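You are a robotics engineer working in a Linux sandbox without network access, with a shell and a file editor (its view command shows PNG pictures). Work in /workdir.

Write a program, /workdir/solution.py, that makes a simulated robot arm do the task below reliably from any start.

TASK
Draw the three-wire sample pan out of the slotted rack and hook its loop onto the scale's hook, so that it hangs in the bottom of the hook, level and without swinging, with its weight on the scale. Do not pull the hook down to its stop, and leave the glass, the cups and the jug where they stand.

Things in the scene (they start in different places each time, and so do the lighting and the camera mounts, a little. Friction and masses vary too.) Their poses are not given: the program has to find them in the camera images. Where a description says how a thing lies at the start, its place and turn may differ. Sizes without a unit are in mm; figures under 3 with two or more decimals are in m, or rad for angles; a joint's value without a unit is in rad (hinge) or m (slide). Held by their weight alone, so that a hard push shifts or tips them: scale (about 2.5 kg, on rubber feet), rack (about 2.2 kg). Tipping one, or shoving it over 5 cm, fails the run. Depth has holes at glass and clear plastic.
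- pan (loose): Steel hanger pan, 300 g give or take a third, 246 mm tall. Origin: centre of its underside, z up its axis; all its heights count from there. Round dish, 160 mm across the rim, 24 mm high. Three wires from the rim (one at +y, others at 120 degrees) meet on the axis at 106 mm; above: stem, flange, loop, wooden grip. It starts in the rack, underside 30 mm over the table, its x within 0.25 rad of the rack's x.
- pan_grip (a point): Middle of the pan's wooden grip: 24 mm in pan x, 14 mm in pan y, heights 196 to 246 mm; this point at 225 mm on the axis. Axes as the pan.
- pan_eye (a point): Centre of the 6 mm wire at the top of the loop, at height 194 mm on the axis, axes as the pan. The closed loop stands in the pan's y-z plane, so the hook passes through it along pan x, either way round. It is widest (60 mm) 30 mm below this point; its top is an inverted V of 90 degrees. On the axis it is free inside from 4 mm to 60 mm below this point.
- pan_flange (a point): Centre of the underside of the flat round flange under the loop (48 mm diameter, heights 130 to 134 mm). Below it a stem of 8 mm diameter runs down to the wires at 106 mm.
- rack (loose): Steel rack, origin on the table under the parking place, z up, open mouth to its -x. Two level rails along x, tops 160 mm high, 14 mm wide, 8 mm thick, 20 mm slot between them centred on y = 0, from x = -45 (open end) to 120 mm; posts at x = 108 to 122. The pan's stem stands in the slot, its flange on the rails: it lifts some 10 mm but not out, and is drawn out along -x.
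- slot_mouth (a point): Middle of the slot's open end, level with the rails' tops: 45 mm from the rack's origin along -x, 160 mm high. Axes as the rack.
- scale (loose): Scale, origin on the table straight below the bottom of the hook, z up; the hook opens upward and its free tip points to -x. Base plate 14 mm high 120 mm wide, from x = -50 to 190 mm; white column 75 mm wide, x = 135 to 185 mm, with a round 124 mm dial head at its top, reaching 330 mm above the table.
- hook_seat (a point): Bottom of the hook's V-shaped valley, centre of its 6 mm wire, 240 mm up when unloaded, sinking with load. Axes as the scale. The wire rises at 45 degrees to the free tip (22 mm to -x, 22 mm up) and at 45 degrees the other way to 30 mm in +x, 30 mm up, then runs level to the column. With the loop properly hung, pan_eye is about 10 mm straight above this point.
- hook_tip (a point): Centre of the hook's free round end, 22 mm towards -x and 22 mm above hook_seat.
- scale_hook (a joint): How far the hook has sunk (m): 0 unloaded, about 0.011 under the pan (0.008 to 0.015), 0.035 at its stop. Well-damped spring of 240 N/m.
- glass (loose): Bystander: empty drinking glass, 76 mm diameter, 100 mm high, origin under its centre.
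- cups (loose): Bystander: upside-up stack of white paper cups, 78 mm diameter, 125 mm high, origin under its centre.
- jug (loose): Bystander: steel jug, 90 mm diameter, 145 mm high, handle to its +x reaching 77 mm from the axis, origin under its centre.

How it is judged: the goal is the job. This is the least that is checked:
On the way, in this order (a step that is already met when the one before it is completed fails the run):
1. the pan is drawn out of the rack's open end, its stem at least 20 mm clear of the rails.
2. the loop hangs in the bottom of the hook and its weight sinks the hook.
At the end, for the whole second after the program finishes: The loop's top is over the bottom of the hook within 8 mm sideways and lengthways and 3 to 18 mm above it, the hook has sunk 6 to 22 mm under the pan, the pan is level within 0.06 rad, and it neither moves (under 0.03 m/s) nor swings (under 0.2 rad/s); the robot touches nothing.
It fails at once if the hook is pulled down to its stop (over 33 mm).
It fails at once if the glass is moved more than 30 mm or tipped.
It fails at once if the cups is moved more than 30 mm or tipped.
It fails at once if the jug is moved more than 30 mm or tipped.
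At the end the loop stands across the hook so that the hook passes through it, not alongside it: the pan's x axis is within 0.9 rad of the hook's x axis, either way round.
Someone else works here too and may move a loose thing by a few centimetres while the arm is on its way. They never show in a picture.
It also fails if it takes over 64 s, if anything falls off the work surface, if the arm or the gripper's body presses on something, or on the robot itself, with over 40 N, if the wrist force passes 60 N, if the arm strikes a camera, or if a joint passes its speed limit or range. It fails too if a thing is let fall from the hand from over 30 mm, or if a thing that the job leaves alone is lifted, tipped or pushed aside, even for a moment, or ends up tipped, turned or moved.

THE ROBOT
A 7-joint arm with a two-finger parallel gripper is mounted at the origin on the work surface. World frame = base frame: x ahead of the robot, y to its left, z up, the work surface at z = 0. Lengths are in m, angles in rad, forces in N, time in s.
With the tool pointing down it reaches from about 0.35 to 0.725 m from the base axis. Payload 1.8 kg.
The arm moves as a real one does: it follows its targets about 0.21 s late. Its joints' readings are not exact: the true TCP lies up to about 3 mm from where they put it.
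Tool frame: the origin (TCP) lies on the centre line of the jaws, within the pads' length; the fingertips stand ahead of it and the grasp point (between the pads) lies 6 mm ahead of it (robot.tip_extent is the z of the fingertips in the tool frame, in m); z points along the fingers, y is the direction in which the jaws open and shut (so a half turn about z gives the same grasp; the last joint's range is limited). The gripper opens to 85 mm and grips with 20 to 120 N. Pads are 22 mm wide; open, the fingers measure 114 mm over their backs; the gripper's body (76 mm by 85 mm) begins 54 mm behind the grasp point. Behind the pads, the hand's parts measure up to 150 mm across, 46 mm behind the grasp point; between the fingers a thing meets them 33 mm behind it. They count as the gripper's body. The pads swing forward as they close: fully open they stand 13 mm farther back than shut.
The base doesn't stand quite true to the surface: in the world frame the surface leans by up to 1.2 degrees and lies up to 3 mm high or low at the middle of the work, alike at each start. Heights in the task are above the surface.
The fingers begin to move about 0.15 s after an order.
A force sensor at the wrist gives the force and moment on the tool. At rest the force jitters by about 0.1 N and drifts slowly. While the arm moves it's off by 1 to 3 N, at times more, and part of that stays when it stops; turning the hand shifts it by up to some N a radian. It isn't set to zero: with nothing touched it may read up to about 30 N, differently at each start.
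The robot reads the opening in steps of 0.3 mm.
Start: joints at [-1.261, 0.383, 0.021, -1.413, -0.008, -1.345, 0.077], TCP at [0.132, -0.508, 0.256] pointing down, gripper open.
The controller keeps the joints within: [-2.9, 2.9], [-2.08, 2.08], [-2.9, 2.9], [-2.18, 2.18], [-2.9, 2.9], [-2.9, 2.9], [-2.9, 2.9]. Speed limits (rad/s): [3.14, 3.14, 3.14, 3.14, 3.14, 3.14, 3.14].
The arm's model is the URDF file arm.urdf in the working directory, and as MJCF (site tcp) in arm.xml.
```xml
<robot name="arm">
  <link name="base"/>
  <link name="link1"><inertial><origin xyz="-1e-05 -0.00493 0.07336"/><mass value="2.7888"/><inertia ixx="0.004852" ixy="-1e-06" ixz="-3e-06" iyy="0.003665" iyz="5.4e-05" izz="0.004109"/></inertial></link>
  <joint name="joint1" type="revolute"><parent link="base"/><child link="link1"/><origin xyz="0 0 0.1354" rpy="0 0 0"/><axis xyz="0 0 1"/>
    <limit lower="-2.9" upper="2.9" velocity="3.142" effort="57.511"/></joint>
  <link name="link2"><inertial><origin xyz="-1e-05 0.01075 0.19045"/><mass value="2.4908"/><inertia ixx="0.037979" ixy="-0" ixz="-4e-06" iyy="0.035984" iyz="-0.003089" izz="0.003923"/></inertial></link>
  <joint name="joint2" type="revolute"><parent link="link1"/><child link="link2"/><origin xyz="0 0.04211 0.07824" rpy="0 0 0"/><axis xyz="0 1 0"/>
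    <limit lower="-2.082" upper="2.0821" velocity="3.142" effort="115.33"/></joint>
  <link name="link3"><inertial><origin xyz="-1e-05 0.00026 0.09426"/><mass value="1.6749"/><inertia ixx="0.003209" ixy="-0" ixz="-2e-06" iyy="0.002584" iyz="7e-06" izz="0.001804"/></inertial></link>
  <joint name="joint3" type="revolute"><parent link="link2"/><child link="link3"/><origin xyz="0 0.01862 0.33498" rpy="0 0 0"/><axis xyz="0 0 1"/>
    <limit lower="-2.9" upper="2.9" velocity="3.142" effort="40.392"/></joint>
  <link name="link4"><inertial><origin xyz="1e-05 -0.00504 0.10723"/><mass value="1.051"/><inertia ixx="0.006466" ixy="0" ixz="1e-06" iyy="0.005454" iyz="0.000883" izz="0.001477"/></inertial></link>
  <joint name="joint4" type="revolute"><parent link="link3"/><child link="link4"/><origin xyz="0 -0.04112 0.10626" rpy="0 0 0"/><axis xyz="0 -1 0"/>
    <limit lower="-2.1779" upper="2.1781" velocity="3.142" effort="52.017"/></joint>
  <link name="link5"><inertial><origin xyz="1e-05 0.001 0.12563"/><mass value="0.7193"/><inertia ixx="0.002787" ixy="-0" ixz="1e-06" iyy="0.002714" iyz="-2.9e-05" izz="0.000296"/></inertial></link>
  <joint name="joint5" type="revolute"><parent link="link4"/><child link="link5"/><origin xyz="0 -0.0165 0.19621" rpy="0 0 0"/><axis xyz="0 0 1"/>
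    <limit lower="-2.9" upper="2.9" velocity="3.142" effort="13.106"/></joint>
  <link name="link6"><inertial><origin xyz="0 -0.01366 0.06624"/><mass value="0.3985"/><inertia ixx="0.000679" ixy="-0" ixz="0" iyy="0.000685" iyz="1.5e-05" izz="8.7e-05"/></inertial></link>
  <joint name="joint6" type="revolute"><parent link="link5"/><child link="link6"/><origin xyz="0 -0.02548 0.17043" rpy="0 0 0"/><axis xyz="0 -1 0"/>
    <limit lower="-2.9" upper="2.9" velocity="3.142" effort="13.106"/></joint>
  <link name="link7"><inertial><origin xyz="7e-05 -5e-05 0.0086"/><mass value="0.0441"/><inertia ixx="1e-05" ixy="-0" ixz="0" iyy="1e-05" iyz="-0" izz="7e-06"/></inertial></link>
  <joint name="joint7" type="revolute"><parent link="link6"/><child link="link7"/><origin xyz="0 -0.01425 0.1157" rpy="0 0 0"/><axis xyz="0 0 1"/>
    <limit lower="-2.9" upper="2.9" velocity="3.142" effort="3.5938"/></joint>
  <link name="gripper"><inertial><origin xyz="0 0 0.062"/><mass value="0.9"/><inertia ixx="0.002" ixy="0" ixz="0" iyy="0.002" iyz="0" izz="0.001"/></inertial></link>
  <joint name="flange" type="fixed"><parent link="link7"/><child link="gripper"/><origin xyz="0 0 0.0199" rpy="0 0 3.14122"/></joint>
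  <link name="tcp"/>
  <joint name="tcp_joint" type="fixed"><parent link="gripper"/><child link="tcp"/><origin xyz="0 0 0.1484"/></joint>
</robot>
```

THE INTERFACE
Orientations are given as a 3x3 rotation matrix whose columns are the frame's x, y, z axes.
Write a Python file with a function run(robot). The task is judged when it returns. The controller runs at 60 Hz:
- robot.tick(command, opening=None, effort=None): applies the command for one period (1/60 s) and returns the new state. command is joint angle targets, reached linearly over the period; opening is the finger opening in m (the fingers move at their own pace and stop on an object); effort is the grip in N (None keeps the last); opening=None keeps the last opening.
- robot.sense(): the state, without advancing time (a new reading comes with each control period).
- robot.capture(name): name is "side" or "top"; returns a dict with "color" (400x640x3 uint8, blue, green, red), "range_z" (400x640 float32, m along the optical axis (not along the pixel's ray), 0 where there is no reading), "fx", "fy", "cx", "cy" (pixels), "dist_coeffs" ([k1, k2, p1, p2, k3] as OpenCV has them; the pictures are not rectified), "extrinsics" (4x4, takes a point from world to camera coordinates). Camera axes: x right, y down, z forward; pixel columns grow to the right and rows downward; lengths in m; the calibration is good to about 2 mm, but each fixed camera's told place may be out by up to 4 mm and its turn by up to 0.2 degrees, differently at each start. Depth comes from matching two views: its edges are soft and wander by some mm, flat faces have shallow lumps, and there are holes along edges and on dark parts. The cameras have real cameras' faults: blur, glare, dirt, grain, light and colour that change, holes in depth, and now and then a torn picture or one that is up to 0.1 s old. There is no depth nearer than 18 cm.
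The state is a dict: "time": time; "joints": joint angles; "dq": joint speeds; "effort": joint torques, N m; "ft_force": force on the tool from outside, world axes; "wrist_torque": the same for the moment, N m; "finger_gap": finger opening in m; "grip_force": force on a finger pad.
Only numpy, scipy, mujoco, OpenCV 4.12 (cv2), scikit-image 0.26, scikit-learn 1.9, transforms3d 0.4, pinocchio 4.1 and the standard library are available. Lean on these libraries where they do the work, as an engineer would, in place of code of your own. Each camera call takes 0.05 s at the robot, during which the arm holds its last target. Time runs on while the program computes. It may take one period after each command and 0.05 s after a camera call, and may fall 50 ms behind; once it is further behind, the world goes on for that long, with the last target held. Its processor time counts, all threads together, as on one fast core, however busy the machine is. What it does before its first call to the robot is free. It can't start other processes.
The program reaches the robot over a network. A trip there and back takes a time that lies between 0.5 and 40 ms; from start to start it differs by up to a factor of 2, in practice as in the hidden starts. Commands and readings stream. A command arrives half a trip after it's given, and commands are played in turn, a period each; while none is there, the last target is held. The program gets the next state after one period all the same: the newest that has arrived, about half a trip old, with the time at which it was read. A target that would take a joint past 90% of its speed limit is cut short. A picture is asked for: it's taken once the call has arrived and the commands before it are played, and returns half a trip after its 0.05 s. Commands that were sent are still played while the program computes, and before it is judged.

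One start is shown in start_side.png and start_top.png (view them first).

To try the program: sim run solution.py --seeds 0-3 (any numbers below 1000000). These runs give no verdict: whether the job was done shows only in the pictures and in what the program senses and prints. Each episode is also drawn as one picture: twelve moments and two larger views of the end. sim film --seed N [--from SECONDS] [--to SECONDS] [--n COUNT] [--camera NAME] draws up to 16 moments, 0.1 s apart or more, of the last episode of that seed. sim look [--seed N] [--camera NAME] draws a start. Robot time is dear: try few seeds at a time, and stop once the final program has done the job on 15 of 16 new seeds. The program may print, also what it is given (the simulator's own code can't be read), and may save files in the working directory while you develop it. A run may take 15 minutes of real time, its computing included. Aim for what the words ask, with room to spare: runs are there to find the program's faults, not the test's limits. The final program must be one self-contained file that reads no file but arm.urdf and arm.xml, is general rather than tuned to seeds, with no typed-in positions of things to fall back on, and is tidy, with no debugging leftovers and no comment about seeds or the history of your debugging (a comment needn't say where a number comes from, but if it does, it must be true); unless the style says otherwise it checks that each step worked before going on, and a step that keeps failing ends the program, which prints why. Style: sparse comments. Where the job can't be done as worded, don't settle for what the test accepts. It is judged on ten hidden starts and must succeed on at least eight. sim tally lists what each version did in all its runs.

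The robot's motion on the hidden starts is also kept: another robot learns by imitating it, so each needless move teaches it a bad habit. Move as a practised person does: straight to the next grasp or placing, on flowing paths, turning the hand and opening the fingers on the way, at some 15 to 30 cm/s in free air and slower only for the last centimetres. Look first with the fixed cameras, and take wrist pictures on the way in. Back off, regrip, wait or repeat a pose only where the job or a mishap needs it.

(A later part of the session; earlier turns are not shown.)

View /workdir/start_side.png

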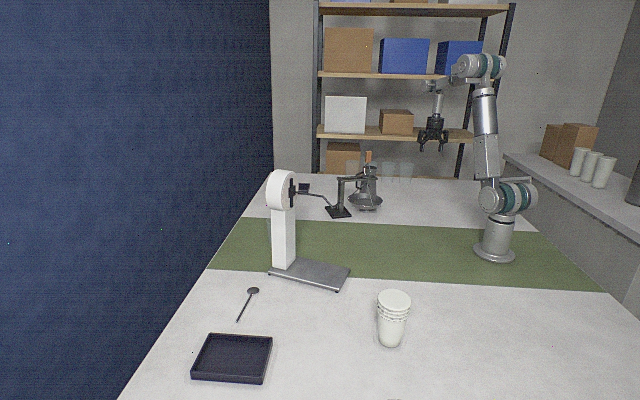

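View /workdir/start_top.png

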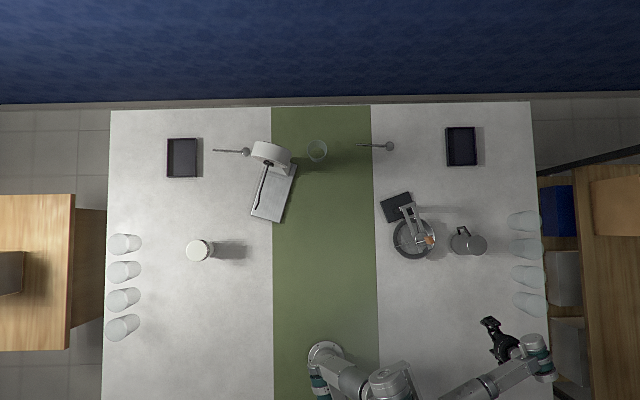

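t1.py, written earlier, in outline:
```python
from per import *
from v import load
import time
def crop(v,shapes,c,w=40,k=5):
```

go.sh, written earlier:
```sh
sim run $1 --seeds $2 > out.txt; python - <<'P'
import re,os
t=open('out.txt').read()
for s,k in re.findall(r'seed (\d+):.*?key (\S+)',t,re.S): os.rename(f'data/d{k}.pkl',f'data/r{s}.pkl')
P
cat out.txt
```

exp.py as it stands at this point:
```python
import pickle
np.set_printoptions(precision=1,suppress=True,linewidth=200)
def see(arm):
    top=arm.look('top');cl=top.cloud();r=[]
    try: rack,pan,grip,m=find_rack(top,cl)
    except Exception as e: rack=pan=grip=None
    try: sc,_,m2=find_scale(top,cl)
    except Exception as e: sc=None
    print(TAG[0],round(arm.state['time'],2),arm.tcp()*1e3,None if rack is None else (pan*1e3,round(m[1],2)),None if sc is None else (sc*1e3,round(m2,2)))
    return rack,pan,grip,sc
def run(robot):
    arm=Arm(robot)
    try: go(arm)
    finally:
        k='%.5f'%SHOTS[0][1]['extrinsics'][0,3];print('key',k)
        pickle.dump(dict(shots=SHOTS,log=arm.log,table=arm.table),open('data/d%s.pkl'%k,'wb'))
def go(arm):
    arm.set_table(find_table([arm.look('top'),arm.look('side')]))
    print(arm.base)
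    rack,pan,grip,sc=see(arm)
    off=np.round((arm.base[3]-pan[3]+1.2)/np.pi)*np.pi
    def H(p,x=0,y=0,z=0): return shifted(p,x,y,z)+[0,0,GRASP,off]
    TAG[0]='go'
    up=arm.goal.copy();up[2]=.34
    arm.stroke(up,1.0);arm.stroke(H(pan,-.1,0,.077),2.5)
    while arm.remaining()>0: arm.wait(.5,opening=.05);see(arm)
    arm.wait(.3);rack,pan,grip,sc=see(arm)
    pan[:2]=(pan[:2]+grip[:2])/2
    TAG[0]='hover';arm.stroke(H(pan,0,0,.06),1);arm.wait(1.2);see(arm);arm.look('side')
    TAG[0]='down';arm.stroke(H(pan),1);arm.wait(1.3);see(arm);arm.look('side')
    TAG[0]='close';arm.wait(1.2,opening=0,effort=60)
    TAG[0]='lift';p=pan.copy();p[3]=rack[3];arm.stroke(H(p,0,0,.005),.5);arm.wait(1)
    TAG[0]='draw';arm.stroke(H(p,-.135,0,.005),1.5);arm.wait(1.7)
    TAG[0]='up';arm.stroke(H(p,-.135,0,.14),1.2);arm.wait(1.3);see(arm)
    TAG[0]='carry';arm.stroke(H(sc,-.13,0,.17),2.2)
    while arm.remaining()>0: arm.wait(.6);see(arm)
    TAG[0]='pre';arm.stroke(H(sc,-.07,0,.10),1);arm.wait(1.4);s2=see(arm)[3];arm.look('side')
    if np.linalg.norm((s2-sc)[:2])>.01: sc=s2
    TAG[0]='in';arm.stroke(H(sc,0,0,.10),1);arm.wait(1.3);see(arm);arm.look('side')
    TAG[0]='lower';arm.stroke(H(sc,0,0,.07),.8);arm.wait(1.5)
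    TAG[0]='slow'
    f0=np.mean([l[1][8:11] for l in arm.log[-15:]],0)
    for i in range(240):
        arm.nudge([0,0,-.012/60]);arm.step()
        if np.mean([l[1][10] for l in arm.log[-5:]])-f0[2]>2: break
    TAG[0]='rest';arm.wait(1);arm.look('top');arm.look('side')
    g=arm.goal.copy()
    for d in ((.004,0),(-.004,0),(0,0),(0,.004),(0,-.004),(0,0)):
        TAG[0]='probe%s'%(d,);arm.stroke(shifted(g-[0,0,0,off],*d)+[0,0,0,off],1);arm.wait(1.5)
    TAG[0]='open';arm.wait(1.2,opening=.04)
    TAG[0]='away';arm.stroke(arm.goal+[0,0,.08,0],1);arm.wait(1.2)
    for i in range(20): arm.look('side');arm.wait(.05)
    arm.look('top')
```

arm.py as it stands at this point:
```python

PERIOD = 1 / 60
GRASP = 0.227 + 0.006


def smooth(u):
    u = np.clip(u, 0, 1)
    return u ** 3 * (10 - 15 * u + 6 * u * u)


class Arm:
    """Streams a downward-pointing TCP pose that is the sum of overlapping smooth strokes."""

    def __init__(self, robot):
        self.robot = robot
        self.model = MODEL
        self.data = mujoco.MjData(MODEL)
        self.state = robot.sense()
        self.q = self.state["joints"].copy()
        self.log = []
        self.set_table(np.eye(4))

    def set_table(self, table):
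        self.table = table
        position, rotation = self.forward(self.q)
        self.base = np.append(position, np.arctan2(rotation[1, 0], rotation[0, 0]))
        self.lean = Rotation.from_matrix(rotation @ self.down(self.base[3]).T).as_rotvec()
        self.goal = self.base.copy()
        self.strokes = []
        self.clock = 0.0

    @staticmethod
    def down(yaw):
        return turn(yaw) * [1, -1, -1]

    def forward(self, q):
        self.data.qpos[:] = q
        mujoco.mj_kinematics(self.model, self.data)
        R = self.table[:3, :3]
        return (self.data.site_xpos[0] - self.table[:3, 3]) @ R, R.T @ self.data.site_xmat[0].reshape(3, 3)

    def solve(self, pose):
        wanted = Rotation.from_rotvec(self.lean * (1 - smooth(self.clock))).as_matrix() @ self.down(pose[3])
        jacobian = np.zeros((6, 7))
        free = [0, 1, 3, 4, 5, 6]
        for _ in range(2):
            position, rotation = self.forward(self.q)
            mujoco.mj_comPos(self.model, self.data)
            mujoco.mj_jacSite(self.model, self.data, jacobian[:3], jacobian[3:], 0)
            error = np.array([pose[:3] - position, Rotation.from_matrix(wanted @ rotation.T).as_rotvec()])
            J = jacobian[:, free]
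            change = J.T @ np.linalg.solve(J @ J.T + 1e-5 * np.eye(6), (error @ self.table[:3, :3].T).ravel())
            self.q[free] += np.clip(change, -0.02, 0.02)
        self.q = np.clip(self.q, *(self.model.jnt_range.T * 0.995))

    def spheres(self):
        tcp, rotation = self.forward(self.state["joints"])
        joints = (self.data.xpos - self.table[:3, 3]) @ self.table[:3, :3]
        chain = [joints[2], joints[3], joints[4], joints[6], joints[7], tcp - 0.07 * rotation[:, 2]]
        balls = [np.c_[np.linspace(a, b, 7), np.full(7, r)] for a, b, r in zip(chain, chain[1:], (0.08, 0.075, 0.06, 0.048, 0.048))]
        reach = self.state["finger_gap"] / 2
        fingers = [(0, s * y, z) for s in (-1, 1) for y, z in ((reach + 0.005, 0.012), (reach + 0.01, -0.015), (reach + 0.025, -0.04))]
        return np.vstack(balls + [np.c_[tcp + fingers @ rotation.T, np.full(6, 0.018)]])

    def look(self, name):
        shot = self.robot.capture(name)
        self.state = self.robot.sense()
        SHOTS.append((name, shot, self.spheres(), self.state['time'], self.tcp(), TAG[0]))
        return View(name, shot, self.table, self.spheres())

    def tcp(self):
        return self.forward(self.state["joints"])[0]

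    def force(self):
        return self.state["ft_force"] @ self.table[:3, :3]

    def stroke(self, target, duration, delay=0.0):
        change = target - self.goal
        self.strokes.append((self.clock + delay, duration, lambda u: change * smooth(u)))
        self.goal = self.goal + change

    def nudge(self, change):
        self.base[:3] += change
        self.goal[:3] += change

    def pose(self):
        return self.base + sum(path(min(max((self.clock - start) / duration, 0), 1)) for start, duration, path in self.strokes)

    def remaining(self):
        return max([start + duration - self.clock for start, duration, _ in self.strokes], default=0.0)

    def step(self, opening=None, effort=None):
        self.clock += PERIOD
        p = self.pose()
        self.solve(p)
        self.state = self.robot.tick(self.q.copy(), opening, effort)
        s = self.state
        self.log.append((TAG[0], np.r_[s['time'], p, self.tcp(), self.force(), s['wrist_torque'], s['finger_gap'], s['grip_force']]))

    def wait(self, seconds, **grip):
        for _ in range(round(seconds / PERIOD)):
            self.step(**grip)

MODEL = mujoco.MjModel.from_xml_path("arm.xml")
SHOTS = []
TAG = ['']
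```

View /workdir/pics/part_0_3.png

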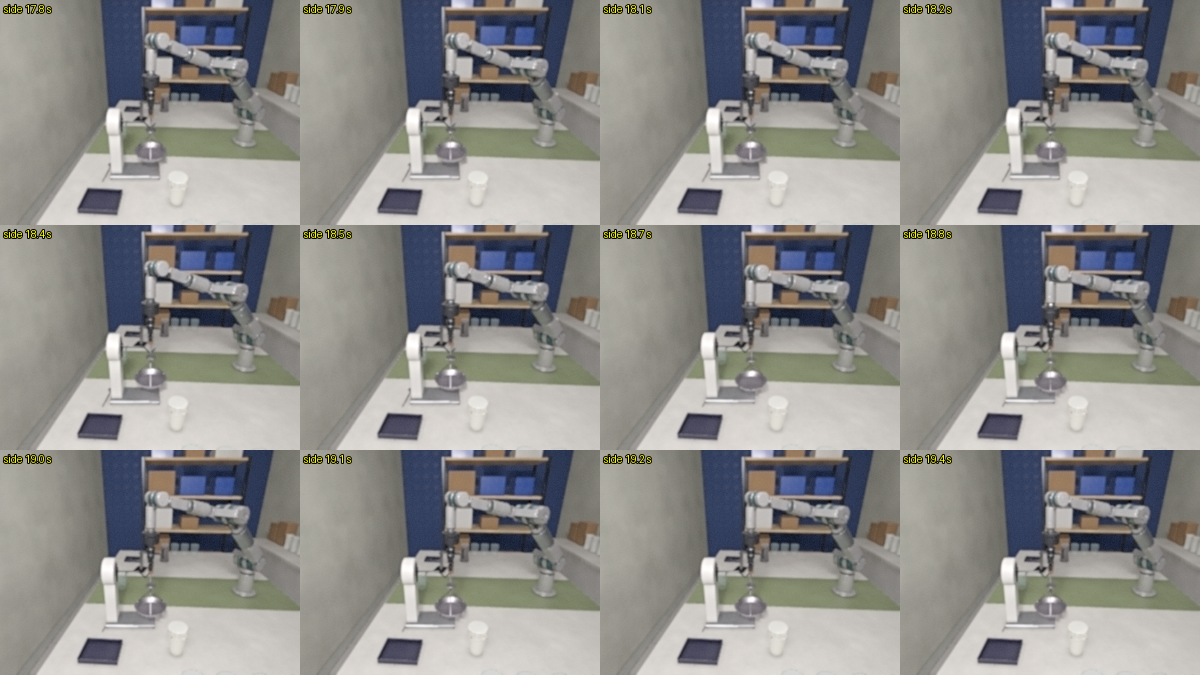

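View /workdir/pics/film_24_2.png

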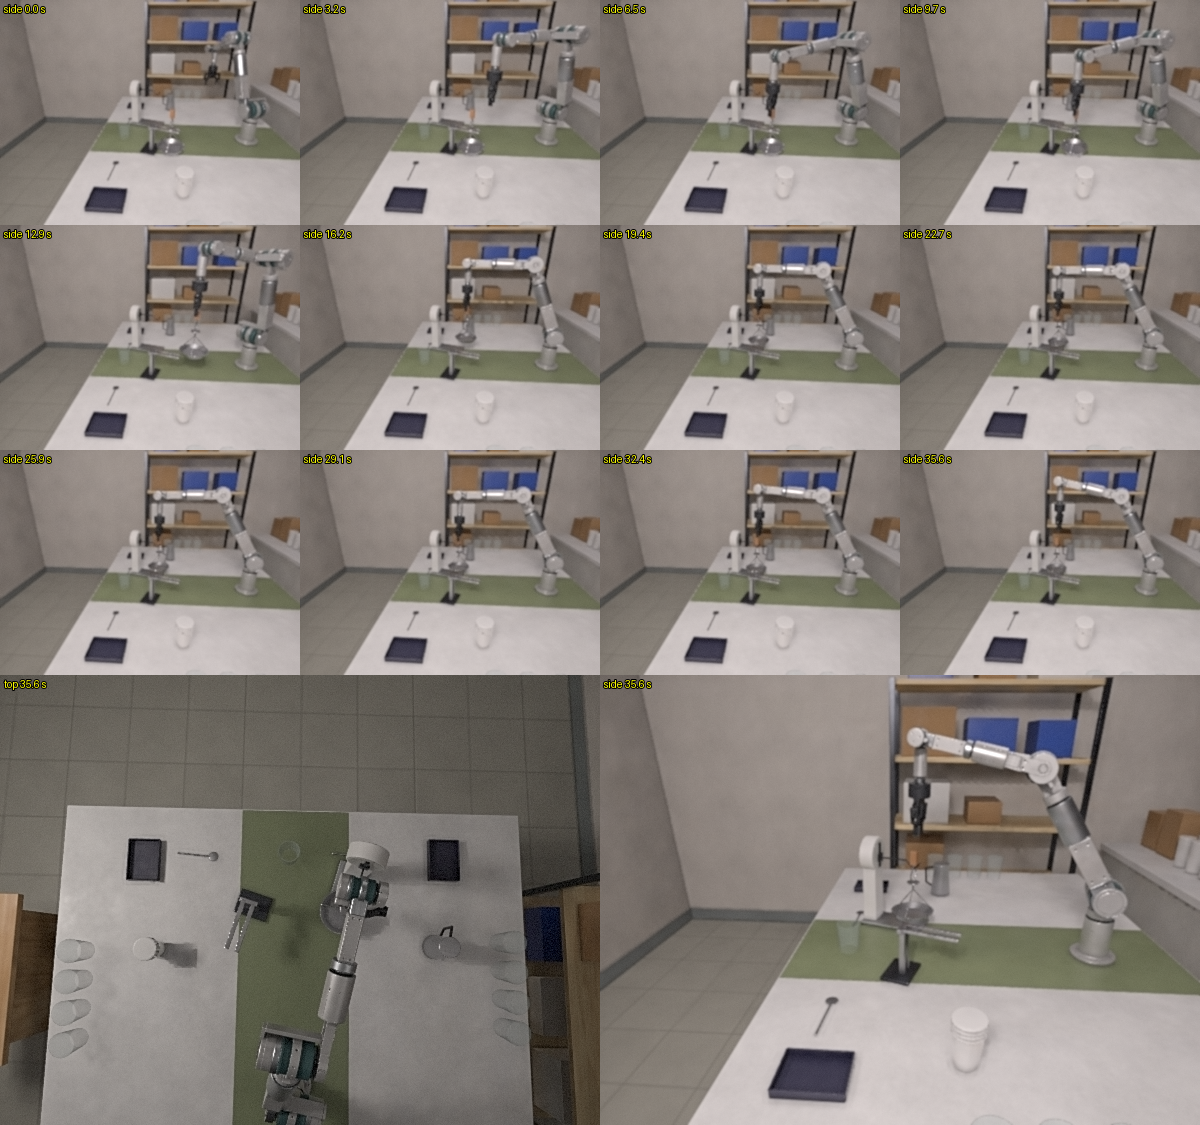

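```bash
cd /workdir; rm data/r*; sed -i "s/SHOTS.append((name, shot, /SHOTS.append((name, dict(shot,range_z=(shot['range_z']*1e4).clip(0,65000).astype('uint16')), /" arm.py
python - <<'E'
t=open('exp.py').read()
t=t.replace("while arm.remaining()>0: arm.wait(.5,opening=.05);see(arm)\n    arm.wait(.3);rack,pan,grip,sc=see(arm)","arm.wait(2.7,opening=.07);see(arm)")
t=t.replace("    while arm.remaining()>0: arm.wait(.6);see(arm)\n","    arm.wait(2.3);sc=see(arm)[3]\n")
t=t.replace("    if np.linalg.norm((s2-sc)[:2])>.01: sc=s2\n","").replace("range(20): arm.look('side');arm.wait(.05)","range(14): arm.look('side');arm.wait(.02)")
t=t.replace("arm.wait(1.3);see(arm)\n    TAG[0]='carry'","arm.wait(1.3);sc=see(arm)[3]\n    TAG[0]='carry'").replace("sc=see(arm)[3]\n    TAG[0]='pre'","see(arm)\n    TAG[0]='pre'")
open('exp.py','w').write(t)
E
cat per.py arm.py exp.py > e1.py; bash go.sh e1.py 4-7 | grep -E "seed|peaks|Err"
cat > pl.py <<'E'
import pickle,sys,numpy as np,cv2
def plot(s,t0=0,t1=99,W=1900):
    d=pickle.load(open(f'data/r{s}.pkl','rb'));L=np.array([l[1] for l in d['log']]);tags=[l[0] for l in d['log']]
    m=(L[:,0]>t0)&(L[:,0]<t1);tags=[t for t,k in zip(tags,m) if k];L=L[m]
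    im=np.full((440,W,3),255,'uint8');X=((L[:,0]-L[0,0])/(L[-1,0]-L[0,0])*(W-1))
    for k in range(-5,6): cv2.line(im,(0,220-k*40),(W,220-k*40),(220,220,220) if k else (150,150,150))
    n=0
    for i in range(len(L)):
        if i==0 or tags[i]!=tags[i-1]: n+=1;cv2.line(im,(int(X[i]),0),(int(X[i]),440),(200,200,200));cv2.putText(im,'%s %.1f'%(tags[i],L[i,0]),(int(X[i]),12+14*(n%2)),0,.4,(0,0,0))
    F=L[:,8:11]-L[:10,8:11].mean(0);T=L[:,11:14]-L[:10,11:14].mean(0)
    for y,c in ((F[:,0],(0,0,255)),(F[:,1],(0,160,0)),(F[:,2],(255,0,0)),(-T[:,1]/.18,(200,150,255)),(T[:,0]/.18,(120,230,160)),((L[:,7]-L[:,3])*500,(0,180,220)),(L[:,14]*100,(0,0,0))):
        cv2.polylines(im,[np.c_[X,220-y*40].astype('int32')],False,c)
    cv2.putText(im,'seed %s'%s,(5,430),0,.6,(0,0,0))
    return im
if __name__=='__main__':
    cv2.imwrite('a.png',np.vstack([plot(s,float(sys.argv[1]),float(sys.argv[2])) for s in sys.argv[3:]]))
E
python pl.py 0 32 4 5 6 7
```

View /workdir/a.png

```text
seed 4: ran (34.83 s)
  peaks (forces smoothed over 0.04 s; joint_speed as a share of its limit): {'wrist_N': 5.39, 'joint_speed': 0.61}
seed 5: ran (34.68 s)
  peaks (forces smoothed over 0.04 s; joint_speed as a share of its limit): {'wrist_N': 4.5, 'joint_speed': 0.26}
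seed 6: ran (34.87 s)
  peaks (forces smoothed over 0.04 s; joint_speed as a share of its limit): {'wrist_N': 4.44, 'joint_speed': 0.59}
seed 7: ran (34.95 s, 0.07 s of it while the program computed)
  peaks (forces smoothed over 0.04 s; joint_speed as a share of its limit): {'wrist_N': 5.59, 'joint_speed': 0.42}
seed 4 drawn, picture: /workdir/pics/film_28_4.png
seed 5 drawn, picture: /workdir/pics/film_28_5.png
seed 6 drawn, picture: /workdir/pics/film_28_6.png
seed 7 drawn, picture: /workdir/pics/film_28_7.png
```

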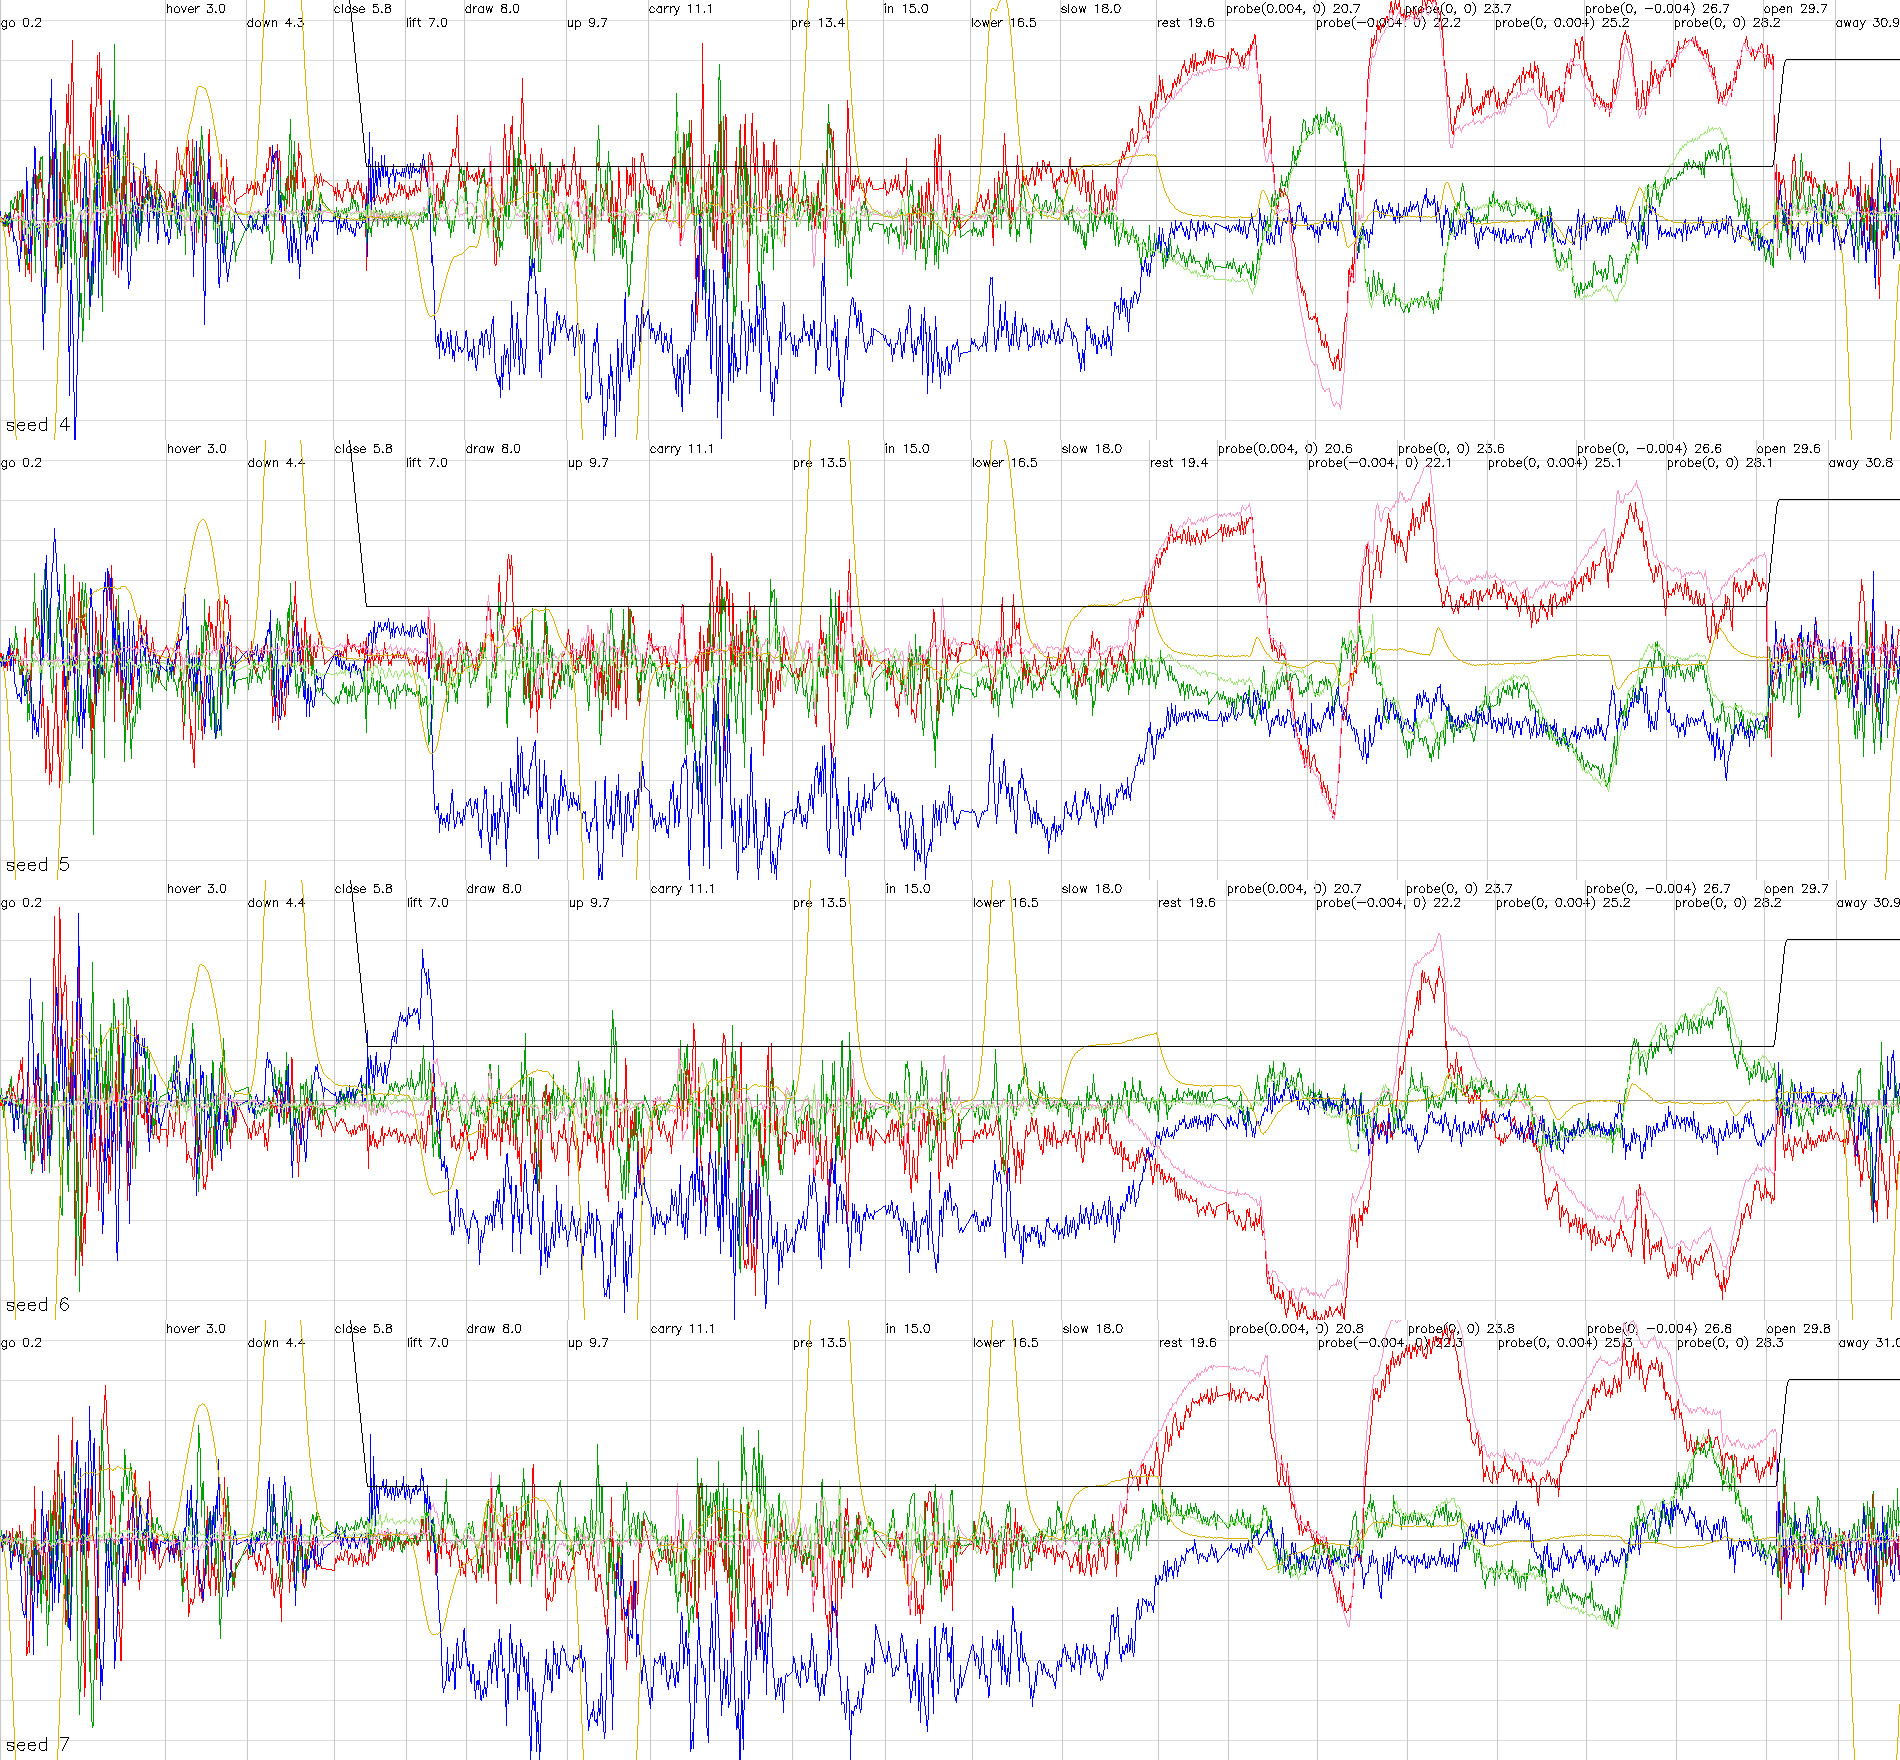

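```bash
cd /workdir; cat > t3.py <<'E'
from t1 import *
import pickle
def views(s):
    d=pickle.load(open(f'data/r{s}.pkl','rb'));o=[]
    for n,sh,sp,t,tcp,tag in d['shots']:
        v=View(n,dict(sh,range_z=sh['range_z'].astype('float32')/1e4),d['table'],sp);v.time=t;v.tcp=tcp;v.tag=tag;o.append(v)
    return o
def show(v,c,w=60,k=3):
    u,vv=v.project(c)[0].astype(int);im=v.color.copy().astype(float);im=np.clip(im/np.percentile(im,98)*255,0,255).astype('uint8')
    im=cv2.resize(im[vv-w:vv+w,u-w:u+w],None,fx=k,fy=k,interpolation=cv2.INTER_CUBIC)
    cs,_=cv2.findContours(cv2.resize(v.arm[vv-w:vv+w,u-w:u+w],None,fx=k,fy=k),cv2.RETR_LIST,cv2.CHAIN_APPROX_NONE);cv2.drawContours(im,cs,-1,(0,0,255));cv2.putText(im,v.tag,(3,15),0,.5,(0,255,255));return im
if __name__=='__main__':
  R=[]
  for s in (4,5,6,7):
    V=views(s);tp={v.tag:v for v in V if v.name=='top'};sd={v.tag:v for v in V if v.name=='side'}
    for v in (tp['hover'],tp['down'],tp['pre'],tp['rest'],sd['rest']): R.append(show(v,v.tcp*[1,1,0]+[.04,0,.18]))
    A=[v for v in V if v.tag=='away' and v.name=='side'];c=tp['rest'].tcp*[1,1,0]+[0,0,.07]
    u,w=A[0].project(c)[0].astype(int);f=lambda v:v.color[w-14:w+12,u-34:u+34].mean(2).astype('float32')
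    o=[]
    for v in A:
        M=np.eye(2,3,dtype='float32');cv2.findTransformECC(f(A[0]),f(v),M,cv2.MOTION_TRANSLATION);o.append(M[0,2]*np.linalg.norm(c-v.origin)/344*1e3)
    print(s,np.array(o),A[0].time,A[-1].time)
  cv2.imwrite('a.png',grid(R,5))
E
python t3.py
```

View /workdir/a.png

```text
4 [-0.  -0.  -0.  -0.  -0.1 -0.1 -0.1 -0.1 -0.1 -0.   0.  -0.1 -0.1 -0.1] 32.1917 33.4167
5 [ 0.   0.1 -0.   0.1  0.   0.1  0.   0.   0.1  0.1  0.1  0.1  0.1  0.1] 32.0417 33.275
6 [-0.   0.2  0.1 -0.1 -0.   0.1  0.2 -0.  -0.2 -0.1  0.1  0.2  0.  -0.2] 32.2 33.4667
7 [ 0.   0.1  0.3  0.4  0.4  0.2  0.2 -0.   0.1  0.   0.2  0.4  0.4  0.3] 32.2333 33.475
```

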